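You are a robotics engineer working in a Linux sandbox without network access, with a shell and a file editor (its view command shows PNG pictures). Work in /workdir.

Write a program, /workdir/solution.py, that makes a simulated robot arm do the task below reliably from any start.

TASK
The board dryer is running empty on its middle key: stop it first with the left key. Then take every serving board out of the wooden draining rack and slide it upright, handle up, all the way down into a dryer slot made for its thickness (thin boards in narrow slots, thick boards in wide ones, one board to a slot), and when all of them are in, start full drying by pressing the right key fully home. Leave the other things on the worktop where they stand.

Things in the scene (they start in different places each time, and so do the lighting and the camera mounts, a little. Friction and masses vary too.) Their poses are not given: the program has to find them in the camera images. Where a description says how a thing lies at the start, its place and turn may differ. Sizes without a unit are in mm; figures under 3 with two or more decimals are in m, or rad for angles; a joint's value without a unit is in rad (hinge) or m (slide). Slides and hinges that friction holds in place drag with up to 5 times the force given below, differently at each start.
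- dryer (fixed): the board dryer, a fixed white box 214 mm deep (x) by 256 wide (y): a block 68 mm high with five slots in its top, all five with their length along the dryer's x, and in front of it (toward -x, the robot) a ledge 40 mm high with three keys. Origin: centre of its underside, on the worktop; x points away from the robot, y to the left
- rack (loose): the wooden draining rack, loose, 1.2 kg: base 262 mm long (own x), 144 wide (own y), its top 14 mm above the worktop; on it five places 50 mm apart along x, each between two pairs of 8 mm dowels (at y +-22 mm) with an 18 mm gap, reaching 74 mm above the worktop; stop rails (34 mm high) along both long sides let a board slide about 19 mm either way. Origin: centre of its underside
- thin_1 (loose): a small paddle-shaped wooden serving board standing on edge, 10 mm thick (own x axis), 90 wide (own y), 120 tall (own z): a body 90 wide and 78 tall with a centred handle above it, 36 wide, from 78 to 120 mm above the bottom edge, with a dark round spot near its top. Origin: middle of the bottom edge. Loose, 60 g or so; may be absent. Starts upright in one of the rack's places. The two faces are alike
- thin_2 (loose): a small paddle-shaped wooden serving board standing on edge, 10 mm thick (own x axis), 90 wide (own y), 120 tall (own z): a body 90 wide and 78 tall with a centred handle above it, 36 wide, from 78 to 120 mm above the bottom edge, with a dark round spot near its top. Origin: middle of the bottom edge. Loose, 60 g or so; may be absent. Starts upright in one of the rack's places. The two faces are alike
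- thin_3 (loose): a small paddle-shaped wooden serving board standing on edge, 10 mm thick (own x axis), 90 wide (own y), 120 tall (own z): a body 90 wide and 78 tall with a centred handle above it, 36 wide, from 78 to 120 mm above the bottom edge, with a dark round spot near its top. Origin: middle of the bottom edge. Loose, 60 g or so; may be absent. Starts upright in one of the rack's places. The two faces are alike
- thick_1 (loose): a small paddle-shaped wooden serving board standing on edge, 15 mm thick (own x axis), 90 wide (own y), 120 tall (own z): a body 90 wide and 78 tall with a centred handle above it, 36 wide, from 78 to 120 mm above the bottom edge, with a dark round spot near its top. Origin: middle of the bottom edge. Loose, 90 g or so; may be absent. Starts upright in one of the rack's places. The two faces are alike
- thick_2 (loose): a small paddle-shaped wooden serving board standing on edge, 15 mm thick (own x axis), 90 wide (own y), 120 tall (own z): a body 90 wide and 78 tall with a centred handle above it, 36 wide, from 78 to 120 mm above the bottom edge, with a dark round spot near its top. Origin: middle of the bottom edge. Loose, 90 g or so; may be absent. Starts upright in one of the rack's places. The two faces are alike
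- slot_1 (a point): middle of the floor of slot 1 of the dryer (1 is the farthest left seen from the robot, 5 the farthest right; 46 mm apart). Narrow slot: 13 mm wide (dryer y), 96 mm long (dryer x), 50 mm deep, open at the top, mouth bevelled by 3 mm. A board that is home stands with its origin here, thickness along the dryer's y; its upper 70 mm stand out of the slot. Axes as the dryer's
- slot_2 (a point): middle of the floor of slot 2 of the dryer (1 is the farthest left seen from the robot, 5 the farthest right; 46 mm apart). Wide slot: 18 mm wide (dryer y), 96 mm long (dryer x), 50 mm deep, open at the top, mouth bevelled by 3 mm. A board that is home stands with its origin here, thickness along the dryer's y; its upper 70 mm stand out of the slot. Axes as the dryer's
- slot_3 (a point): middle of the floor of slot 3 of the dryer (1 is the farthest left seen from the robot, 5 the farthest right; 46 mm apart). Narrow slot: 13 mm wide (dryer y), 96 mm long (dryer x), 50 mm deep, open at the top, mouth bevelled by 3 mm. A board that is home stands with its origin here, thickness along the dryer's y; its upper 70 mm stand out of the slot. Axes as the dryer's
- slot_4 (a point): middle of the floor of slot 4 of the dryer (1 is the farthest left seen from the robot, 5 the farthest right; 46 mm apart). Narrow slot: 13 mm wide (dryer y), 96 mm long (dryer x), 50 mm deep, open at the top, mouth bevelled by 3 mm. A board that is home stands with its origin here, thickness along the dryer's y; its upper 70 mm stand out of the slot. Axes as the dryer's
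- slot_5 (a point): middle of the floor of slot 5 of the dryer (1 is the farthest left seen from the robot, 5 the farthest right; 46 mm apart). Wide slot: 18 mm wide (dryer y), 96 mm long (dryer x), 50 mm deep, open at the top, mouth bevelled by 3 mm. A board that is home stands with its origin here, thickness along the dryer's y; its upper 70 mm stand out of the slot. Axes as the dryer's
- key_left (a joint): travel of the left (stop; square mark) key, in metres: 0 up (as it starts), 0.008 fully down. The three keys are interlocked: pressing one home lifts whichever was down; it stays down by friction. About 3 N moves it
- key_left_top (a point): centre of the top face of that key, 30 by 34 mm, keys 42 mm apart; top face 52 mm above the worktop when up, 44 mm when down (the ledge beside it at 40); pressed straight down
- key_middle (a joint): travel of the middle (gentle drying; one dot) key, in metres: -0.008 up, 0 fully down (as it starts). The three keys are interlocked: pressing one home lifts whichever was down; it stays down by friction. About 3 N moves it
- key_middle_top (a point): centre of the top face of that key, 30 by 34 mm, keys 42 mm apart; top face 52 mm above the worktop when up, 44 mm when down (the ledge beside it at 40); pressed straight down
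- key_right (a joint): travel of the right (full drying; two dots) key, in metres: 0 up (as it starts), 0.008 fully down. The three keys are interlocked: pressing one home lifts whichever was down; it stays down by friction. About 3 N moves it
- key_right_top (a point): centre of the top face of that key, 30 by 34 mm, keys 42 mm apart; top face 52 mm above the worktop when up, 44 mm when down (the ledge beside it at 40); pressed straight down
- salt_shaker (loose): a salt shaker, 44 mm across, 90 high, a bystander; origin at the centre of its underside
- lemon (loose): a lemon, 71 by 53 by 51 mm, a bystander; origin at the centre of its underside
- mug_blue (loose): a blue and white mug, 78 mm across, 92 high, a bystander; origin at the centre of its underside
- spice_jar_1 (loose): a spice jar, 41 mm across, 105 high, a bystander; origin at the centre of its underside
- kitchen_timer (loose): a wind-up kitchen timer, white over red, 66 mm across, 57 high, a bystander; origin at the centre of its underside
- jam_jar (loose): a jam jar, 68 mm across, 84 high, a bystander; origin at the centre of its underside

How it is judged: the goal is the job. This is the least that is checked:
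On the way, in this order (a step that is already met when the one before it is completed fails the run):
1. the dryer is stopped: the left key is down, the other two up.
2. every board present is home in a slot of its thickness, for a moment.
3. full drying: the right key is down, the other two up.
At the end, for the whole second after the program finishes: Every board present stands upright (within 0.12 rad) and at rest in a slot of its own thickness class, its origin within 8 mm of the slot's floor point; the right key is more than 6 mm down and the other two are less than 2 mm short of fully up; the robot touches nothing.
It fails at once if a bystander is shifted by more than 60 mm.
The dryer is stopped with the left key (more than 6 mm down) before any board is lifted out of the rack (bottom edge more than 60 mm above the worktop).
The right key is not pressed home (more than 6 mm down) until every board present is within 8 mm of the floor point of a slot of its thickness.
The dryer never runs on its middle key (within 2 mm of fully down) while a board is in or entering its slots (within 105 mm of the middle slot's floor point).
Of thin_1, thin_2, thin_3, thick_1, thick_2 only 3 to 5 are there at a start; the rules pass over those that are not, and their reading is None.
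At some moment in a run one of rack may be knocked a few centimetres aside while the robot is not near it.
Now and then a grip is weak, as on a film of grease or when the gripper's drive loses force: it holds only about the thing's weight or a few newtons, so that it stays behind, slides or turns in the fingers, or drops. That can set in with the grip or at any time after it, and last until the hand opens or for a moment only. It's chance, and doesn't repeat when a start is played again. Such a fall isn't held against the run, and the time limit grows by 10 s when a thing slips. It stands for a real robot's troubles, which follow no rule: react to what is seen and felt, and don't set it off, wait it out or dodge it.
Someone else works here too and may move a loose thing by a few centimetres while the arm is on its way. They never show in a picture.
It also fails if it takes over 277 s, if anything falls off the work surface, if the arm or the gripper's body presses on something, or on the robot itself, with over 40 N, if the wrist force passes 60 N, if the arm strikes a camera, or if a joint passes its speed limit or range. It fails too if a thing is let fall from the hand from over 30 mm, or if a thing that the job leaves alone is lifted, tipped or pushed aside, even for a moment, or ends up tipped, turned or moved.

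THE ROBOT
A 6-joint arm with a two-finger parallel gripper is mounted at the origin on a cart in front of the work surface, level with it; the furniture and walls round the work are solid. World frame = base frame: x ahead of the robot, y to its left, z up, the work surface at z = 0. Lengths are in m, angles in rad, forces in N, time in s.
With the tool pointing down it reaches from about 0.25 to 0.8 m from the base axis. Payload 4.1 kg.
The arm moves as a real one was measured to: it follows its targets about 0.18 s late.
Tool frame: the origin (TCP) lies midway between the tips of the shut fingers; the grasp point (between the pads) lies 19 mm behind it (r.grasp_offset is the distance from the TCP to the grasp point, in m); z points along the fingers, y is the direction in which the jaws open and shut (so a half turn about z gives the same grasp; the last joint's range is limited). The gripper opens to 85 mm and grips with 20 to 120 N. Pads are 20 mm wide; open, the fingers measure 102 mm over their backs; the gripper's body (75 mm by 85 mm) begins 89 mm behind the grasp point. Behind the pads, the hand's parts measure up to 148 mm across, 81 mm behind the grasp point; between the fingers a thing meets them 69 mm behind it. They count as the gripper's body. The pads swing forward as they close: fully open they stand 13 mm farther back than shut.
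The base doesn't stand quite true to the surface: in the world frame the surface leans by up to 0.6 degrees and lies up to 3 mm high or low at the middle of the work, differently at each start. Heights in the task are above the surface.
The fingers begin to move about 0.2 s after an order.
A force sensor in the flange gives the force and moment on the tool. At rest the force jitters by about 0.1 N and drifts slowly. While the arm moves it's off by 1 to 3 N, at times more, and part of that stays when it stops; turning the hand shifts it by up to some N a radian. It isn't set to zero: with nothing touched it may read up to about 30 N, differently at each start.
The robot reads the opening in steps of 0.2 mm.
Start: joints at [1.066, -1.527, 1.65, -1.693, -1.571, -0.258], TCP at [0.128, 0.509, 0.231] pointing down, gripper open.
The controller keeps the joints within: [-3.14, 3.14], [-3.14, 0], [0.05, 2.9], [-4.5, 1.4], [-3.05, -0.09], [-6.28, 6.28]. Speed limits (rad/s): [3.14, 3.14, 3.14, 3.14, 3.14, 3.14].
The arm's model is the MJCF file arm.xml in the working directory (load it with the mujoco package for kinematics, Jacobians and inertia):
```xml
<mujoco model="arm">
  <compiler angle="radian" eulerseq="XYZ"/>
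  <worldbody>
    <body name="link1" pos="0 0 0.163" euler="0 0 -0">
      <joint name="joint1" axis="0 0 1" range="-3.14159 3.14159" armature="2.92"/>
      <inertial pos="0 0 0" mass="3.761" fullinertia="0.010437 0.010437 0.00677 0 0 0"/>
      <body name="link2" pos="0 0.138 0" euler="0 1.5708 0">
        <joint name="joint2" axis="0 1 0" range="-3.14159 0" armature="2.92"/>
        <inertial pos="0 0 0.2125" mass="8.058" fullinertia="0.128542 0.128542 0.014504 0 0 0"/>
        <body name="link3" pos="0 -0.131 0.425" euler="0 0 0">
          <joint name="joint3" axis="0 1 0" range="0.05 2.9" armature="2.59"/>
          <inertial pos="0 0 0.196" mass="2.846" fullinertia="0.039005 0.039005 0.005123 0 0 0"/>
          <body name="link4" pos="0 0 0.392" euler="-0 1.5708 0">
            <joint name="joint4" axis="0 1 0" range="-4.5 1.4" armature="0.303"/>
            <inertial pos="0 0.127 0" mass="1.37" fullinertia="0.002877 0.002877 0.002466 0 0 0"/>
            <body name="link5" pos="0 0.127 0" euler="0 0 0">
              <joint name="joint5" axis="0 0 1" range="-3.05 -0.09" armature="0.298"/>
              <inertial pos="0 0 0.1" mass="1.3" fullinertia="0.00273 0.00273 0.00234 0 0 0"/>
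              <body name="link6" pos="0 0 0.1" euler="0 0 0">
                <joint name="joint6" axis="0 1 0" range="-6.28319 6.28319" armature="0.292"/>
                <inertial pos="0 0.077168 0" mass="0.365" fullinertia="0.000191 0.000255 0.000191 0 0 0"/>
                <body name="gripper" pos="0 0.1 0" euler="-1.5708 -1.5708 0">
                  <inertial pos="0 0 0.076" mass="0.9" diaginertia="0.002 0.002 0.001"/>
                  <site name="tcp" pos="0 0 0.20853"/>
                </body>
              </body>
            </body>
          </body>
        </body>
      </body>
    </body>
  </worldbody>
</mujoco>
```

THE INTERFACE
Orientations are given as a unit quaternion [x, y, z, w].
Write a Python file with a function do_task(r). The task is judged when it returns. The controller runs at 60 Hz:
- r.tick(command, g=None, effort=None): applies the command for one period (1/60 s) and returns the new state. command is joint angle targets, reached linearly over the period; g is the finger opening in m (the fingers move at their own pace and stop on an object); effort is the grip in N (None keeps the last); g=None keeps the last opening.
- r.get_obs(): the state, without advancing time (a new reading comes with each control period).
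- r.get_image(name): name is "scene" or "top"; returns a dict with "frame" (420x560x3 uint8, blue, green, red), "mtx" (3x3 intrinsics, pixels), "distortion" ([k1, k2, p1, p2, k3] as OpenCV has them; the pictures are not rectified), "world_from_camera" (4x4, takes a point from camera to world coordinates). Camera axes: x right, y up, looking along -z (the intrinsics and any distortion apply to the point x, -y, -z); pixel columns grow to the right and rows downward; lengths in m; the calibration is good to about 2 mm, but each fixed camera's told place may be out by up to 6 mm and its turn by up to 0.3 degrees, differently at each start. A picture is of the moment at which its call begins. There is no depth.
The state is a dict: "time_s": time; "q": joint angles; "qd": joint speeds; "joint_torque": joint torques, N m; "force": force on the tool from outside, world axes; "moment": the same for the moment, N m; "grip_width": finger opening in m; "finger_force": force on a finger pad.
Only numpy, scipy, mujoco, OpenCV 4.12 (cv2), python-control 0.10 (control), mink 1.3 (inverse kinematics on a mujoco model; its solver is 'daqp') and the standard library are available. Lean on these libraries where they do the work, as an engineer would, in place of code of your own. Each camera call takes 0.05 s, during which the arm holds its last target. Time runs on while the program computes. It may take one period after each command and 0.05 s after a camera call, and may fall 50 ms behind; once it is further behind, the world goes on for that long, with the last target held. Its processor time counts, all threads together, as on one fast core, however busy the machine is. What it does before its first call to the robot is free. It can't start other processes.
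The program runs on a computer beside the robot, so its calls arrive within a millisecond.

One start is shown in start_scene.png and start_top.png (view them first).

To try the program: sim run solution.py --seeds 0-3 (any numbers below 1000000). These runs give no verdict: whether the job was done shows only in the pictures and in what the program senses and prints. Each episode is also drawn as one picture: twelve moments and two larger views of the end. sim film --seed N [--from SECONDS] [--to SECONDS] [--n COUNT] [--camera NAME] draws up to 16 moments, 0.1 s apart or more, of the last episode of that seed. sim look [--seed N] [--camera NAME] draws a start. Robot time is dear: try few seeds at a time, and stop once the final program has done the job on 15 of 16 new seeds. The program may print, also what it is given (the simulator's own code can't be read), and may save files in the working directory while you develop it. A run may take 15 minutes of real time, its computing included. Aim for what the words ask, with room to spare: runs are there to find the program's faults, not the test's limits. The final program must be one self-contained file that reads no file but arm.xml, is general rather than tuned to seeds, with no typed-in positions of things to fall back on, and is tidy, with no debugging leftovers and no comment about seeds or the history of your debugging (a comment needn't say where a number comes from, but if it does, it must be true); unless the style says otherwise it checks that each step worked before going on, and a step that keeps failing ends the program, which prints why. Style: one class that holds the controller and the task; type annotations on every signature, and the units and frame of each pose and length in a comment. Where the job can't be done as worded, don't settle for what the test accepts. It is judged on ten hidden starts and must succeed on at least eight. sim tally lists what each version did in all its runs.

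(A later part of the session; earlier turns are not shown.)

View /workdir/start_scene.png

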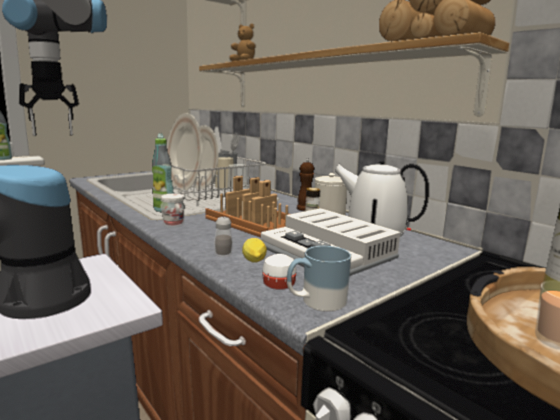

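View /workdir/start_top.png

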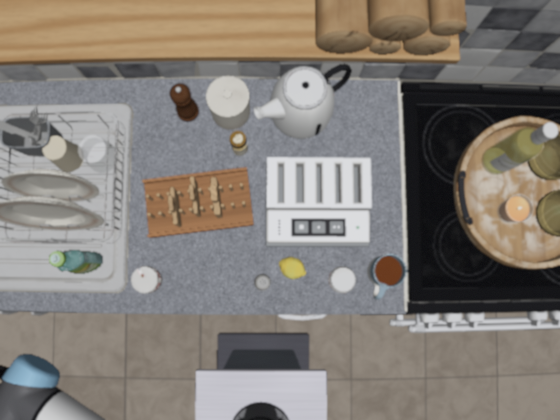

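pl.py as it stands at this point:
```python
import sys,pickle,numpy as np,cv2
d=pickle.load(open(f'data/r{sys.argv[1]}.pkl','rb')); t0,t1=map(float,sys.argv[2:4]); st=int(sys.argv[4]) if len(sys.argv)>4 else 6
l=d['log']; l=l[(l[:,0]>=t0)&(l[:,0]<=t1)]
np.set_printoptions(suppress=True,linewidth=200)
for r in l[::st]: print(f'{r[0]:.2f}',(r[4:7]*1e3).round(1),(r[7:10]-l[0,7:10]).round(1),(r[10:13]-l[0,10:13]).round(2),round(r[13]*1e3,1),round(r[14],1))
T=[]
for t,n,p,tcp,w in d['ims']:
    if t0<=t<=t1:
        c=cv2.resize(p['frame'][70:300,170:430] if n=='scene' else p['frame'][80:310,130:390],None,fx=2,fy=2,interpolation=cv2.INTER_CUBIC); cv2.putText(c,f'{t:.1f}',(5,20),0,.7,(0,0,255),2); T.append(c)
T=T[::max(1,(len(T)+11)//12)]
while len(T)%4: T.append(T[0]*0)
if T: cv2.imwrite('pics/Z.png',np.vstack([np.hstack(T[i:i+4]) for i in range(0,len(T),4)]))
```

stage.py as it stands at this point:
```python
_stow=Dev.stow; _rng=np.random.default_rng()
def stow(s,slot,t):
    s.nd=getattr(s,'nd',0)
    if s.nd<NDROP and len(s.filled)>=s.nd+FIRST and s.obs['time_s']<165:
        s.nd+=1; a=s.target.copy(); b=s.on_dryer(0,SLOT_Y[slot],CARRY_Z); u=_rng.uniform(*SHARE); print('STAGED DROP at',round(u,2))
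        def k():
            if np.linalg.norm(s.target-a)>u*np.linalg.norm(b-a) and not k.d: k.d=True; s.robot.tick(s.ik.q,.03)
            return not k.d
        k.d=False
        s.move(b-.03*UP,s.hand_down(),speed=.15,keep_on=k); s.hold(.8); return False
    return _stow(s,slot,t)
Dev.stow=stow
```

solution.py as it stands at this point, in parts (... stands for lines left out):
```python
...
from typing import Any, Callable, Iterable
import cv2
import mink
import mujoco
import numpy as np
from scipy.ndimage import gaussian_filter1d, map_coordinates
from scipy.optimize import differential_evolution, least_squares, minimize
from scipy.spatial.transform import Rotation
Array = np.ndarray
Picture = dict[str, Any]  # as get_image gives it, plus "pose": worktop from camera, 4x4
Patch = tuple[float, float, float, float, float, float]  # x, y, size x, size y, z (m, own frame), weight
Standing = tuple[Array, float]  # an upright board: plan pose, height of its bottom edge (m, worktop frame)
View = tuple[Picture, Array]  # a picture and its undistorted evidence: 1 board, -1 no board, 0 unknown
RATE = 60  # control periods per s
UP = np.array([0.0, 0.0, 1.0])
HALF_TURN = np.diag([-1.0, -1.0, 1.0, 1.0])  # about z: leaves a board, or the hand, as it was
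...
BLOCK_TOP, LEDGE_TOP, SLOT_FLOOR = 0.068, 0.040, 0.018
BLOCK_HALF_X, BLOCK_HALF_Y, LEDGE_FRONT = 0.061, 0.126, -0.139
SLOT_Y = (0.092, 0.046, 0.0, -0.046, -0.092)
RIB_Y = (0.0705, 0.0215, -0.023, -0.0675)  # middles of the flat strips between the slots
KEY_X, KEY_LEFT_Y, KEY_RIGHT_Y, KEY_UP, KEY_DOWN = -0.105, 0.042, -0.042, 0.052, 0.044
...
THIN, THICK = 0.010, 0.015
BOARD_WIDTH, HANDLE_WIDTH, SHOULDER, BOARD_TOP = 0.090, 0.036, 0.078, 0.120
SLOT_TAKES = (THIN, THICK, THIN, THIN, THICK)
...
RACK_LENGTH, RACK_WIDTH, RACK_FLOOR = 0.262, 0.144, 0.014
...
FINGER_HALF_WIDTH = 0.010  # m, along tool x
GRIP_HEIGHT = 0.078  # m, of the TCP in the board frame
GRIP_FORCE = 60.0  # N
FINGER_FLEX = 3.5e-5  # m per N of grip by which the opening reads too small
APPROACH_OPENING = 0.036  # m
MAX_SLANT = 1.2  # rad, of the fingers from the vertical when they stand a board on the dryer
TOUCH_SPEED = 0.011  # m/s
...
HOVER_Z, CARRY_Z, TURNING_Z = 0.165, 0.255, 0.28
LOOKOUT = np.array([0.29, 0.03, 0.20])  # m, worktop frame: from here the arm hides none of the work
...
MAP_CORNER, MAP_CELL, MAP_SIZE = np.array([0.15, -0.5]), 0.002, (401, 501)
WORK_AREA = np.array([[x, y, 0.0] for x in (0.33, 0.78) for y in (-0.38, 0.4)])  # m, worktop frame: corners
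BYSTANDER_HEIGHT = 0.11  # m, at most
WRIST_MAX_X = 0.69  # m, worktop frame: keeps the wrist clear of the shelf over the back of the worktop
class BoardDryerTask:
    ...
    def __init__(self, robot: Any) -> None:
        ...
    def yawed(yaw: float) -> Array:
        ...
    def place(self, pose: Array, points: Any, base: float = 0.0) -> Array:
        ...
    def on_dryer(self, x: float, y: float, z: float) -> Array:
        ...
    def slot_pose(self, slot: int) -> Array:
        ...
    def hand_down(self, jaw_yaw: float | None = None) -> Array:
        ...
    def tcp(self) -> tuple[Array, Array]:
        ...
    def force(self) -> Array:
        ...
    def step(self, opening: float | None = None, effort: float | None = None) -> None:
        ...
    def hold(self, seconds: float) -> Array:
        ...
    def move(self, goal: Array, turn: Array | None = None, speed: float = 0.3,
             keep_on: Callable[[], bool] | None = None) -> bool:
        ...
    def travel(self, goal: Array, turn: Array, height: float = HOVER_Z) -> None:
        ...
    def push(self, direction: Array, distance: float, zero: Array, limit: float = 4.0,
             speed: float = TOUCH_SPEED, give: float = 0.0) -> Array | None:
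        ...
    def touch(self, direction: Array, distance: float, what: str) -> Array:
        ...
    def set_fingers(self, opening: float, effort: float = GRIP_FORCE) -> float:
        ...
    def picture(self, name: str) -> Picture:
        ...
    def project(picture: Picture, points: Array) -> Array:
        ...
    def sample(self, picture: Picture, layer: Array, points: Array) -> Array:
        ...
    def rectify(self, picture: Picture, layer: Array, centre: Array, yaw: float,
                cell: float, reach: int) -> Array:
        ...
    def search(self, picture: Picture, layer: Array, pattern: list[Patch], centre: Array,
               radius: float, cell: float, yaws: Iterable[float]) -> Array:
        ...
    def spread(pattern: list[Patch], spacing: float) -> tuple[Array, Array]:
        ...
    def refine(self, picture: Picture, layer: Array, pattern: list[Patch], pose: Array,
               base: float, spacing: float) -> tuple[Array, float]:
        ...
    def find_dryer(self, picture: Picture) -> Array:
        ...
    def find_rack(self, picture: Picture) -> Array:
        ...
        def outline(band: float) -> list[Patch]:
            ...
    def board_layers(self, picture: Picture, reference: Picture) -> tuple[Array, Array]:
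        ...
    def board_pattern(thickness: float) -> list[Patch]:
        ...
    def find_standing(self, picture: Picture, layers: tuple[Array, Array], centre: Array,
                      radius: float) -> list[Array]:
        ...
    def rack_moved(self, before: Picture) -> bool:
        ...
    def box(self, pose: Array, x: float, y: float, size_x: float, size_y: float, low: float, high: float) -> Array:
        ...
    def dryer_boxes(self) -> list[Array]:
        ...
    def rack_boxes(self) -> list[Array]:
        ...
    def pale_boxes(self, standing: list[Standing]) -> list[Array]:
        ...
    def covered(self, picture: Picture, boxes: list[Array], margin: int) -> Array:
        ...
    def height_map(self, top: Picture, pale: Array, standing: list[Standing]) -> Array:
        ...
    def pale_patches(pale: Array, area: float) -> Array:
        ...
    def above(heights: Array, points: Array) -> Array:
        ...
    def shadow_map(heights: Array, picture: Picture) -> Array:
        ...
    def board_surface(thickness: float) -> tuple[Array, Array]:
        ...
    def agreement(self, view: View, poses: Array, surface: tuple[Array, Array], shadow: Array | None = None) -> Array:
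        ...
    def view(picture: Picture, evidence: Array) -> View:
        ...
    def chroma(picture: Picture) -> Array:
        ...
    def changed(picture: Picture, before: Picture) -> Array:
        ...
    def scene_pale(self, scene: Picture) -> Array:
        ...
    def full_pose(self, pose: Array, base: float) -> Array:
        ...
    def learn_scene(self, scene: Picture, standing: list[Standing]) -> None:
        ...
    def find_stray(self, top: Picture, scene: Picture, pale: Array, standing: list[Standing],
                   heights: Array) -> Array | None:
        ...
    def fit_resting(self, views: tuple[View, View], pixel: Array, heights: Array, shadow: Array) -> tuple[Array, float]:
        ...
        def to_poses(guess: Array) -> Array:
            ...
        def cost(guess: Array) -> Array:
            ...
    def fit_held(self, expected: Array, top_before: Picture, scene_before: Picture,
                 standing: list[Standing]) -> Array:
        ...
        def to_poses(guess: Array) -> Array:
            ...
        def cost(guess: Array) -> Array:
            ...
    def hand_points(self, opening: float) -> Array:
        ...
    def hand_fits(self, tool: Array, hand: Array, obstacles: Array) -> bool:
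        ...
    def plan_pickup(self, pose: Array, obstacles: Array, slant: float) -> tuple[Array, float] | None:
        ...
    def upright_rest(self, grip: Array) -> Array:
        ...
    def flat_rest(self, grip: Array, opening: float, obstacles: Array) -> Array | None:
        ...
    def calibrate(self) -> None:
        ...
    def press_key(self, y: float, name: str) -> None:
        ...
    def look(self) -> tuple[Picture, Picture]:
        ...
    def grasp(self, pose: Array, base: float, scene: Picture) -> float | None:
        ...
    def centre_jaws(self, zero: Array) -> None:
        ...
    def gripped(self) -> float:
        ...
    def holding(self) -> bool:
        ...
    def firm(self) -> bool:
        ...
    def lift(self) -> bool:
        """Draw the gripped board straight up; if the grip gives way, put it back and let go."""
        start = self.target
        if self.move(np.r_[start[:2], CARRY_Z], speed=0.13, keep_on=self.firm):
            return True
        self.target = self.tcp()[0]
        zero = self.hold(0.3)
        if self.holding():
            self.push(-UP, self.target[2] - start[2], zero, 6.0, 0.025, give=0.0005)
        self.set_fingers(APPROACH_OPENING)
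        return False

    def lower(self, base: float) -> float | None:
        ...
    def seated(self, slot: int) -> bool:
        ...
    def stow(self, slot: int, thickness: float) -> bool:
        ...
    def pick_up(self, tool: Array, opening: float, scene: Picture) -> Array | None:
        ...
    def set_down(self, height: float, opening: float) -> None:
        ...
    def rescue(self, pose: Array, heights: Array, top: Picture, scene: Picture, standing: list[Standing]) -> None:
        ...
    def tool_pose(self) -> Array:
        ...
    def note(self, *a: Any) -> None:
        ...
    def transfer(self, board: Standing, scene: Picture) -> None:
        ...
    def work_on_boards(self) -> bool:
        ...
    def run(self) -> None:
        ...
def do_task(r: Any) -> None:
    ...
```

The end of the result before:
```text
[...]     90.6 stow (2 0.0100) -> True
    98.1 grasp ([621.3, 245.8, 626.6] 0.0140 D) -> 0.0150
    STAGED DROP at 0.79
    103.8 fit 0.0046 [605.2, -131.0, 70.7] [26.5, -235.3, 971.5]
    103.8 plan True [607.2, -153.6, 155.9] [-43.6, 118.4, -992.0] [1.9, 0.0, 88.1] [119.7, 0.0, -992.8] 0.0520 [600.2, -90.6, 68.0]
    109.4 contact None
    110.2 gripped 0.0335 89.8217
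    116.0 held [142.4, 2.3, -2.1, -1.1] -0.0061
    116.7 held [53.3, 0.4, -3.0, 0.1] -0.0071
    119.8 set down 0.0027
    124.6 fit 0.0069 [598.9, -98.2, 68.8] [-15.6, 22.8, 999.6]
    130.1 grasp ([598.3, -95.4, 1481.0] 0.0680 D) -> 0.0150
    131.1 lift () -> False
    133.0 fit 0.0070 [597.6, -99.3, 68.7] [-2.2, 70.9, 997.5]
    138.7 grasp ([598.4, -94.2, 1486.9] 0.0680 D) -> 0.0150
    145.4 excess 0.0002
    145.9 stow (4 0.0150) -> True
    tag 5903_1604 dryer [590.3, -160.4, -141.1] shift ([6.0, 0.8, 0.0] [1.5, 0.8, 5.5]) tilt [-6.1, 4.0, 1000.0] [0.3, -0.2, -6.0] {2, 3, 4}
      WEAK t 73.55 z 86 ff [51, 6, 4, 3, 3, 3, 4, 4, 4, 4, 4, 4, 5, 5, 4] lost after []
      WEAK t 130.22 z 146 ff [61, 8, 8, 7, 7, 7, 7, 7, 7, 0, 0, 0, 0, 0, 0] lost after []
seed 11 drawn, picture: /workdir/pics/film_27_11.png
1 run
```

```bash
cd /workdir; sim film --seed 11 --from 102 --to 124 --n 16; python pl.py 5903_1604 101 125 100000
```

View /workdir/pics/Z.png

```text
picture: /workdir/pics/part_2_11.png
101.01 [604.6  49.9 243.1] [0. 0. 0.] [0. 0. 0.] 12.8 60.4
```

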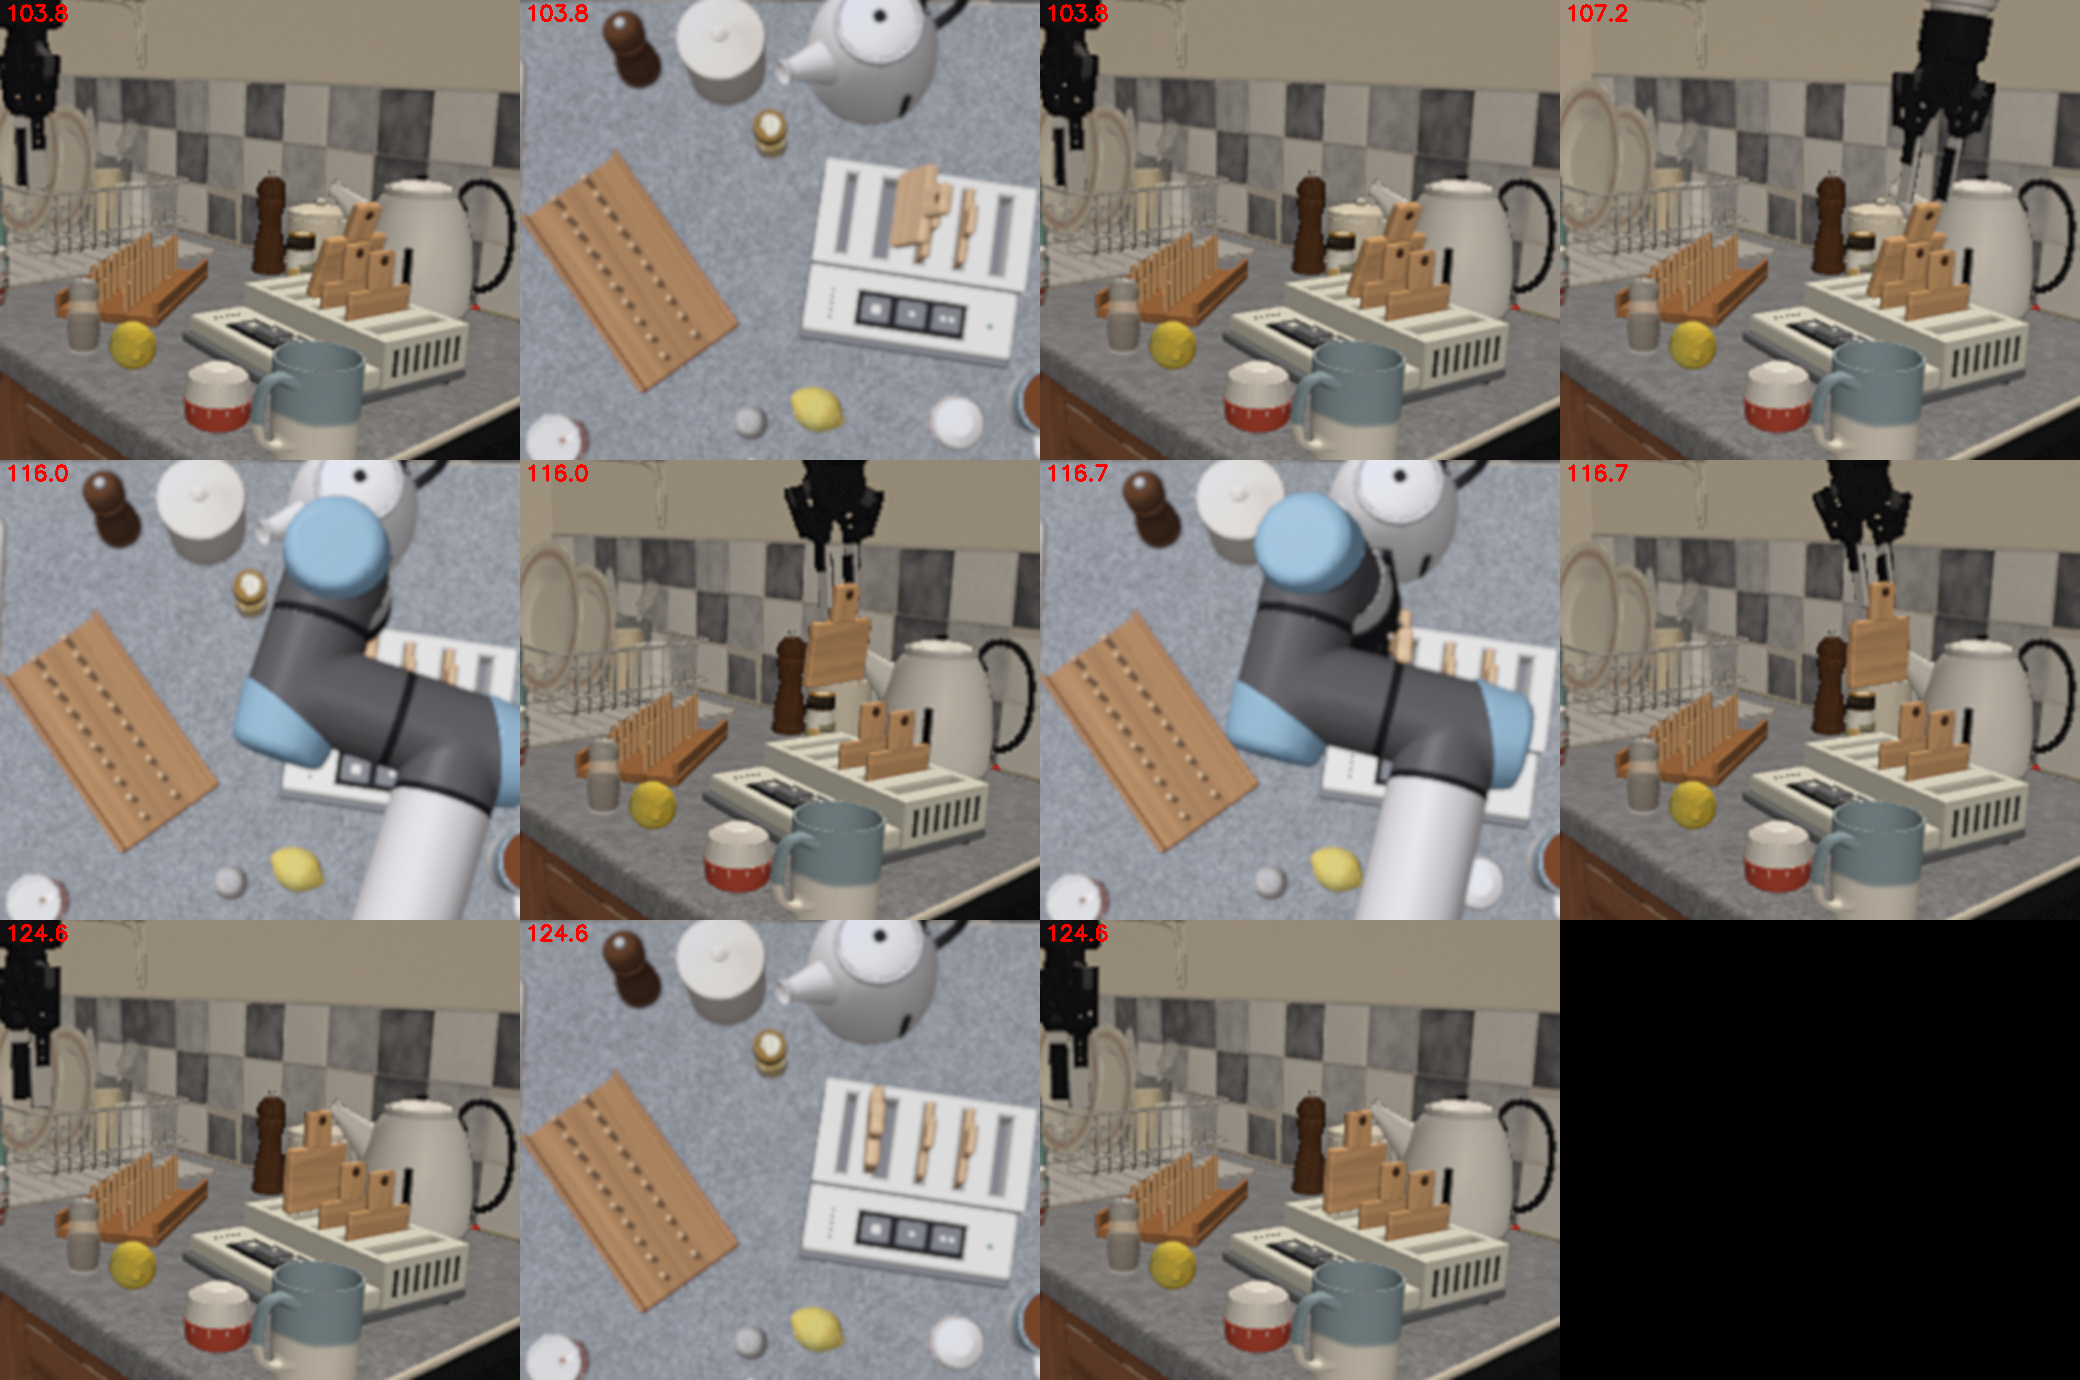

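```bash
cd /workdir; python - <<'E'
s=open('solution.py').read()
a='''        if self.move(np.r_[start[:2], CARRY_Z], speed=0.13, keep_on=self.firm):'''
assert a in s
s=s.replace(a,'''        if self.move(np.r_[start[:2], CARRY_Z], speed=0.13,
                     keep_on=lambda: self.firm() or (self.holding() and self.tcp()[0][2] > start[2] + 0.04)):''')
s=s.replace('''"""Draw the gripped board straight up; if the grip gives way, put it back and let go."""''','''"""Draw the gripped board straight up; if the grip gives way at the outset, put it back and let go."""''')
open('solution.py','w').write(s)
s=open('stage.py').read()
s=s.replace("s.move(b-.03*UP,s.hand_down(),speed=.15,keep_on=k)","s.move(s.target,Rotation.from_rotvec(s.turn[:,0]*_rng.choice([-1,1])*.3).as_matrix()@s.turn); s.move(b-.02*UP,speed=.2,keep_on=k)")
open('stage.py','w').write(s)
E
(cat solution.py hooks.py; echo "NDROP=2;FIRST=0;SHARE=(.25,.9)"; cat stage.py) > dev.py; sim run dev.py --seeds 13,15,19 | grep -v 'press_key\|lift () -> True'
```

```text
seed 13: ran (49.09 s, 6.46 s of it while the program computed)
  peaks (forces smoothed over 0.04 s; joint_speed as a share of its limit): {'wrist_N': 16.81, 'joint_speed': 0.69}
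  printed:
    35.0 grasp ([663.3, 186.4, -123.5] 0.0140 D) -> 0.0100
    STAGED DROP at 0.27
    39.8 fit 0.0086 [626.3, 69.2, 6.4] [999.8, -18.9, -8.1]
    39.8 no plan
    41.2 fit 0.0086 [626.1, 68.6, 6.3] [999.9, -15.8, 1.2]
    41.2 no plan
    42.3 fit 0.0086 [626.3, 68.7, 6.7] [999.8, -16.3, -9.9]
    42.3 no plan
    43.6 fit 0.0086 [626.3, 69.1, 6.7] [999.8, -16.0, -7.1]
    43.6 no plan
    45.1 fit 0.0086 [626.2, 69.2, 6.6] [999.8, -17.1, -12.4]
    45.1 no plan
    46.6 fit 0.0086 [626.1, 68.3, 6.5] [999.9, -13.8, 3.4]
    46.6 no plan
    Stopped: 0 of 4 boards are home, and 7 tries got no other in
    tag 6280_1401 dryer [628.0, -140.1, -71.2] shift ([-10.6, -2.8, 0.0] [-1.1, 0.9, -0.0]) tilt [3.7, -2.3, 1000.0] [-0.2, 0.1, 2.2] set()
seed 15: ran (141.97 s, 7.38 s of it while the program computed)
  peaks (forces smoothed over 0.04 s; joint_speed as a share of its limit): {'wrist_N': 17.59, 'joint_speed': 0.74}; upsets: ['rack knocked at 31.2 s']
  printed:
    31.5 rack_moved (D) -> True
    32.3 rack_moved (D) -> True
    38.2 grasp ([502.2, 152.5, 1972.9] 0.0140 D) -> 0.0100
    STAGED DROP at 0.76
    43.1 fit 0.0074 [415.0, -129.3, 16.3] [555.5, -781.3, 284.6]
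    43.1 no plan
    44.3 fit 0.0074 [414.7, -129.8, 18.3] [561.6, -779.7, 276.9]
    44.3 no plan
    45.7 fit 0.0074 [414.9, -129.5, 16.2] [557.9, -778.8, 286.7]
    45.7 plan True [472.4, -209.1, 44.6] [-252.4, 660.0, -707.5] [1.0, 0.0, 102.3] [514.1, 0.0, -857.7] 0.0520 [609.5, -211.7, 68.0]
    55.1 contact [3.0, -7.8, 8.3]
    56.0 gripped 0.0293 89.3304
    63.4 held [-10.6, -1.5, 2.2, 1.5] -0.0065
    64.2 held [-12.3, -0.9, 0.7, 0.1] -0.0067
    67.2 set down 0.0025
    72.3 fit -0.0014 [767.0, 5.5, 6.9] [-266.7, -11.5, 963.7]
    72.3 fit 0.0057 [608.6, -215.9, 68.2] [17.1, 74.0, 997.1]
    78.7 grasp ([610.6, -209.5, 1376.9] 0.0680 D) -> 0.0100
    84.9 excess 0.0001
    85.4 stow (3 0.0100) -> True
    92.6 grasp ([413.1, 117.5, 529.9] 0.0140 D) -> 0.0150
    93.6 lift () -> False
    100.5 grasp ([412.8, 117.1, 544.4] 0.0140 D) -> 0.0150
    STAGED DROP at 0.34
    104.8 rack_moved (D) -> True
    111.2 grasp ([461.0, -7.9, 2244.2] 0.0140 D) -> None
    118.6 grasp ([460.0, -6.1, 2219.3] 0.0140 D) -> None
    125.9 grasp ([460.1, -6.1, 2221.7] 0.0140 D) -> None
    133.3 grasp ([460.1, -6.0, 2222.0] 0.0140 D) -> None
    140.7 grasp ([460.2, -6.0, 2219.9] 0.0140 D) -> None
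    Stopped: 1 of 3 boards are home, and 7 tries got no other in
    tag 6186_1448 dryer [618.6, -144.8, -136.3] shift ([-2.8, -2.2, 0.0] [-3.2, 4.1, 3.7]) tilt [-3.5, -6.9, 1000.0] [0.2, 0.3, -4.2] {3}
      WEAK t 92.72 z 92 ff [60, 11, 11, 11, 11, 11, 11, 11, 11, 0, 0, 0, 0, 0, 0] lost after []
seed 19: stopped at 60.08 s: the arm or the gripper's body pressed on something with over 40 N (arm wrist2 on shelf_0_c0) (60.08 s, 1.76 s of it while the program computed)
  peaks (forces smoothed over 0.04 s; joint_speed as a share of its limit): {'wrist_N': 17.13, 'joint_speed': 0.69}; upsets: ['rack knocked at 8.6 s']
  printed:
    35.1 grasp ([513.3, 39.9, 1317.5] 0.0140 D) -> 0.0100
    STAGED DROP at 0.54
    39.7 fit 0.0074 [547.7, -98.2, 82.8] [175.5, 719.2, -672.2]
    39.7 plan False [566.3, -24.9, 9.2] [84.9, -365.8, -926.8] [3.7, 0.0, 105.5] [927.1, 0.0, 374.8] 0.0520 [670.0, -220.0, 73.0]
    49.4 contact None
    50.2 gripped 0.0322 91.4883
    58.3 set down 0.0070
    tag 6074_2178 dryer [607.4, -217.8, 23.9] shift ([-5.2, -4.4, 0.0] [4.2, -1.5, 5.4]) tilt [-7.6, -4.3, 1000.0] [0.4, 0.2, -3.9] set()
seed 13 drawn, picture: /workdir/pics/film_30_13.png
seed 15 drawn, picture: /workdir/pics/film_30_15.png
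seed 19 drawn, picture: /workdir/pics/film_30_19.png
3 run
```

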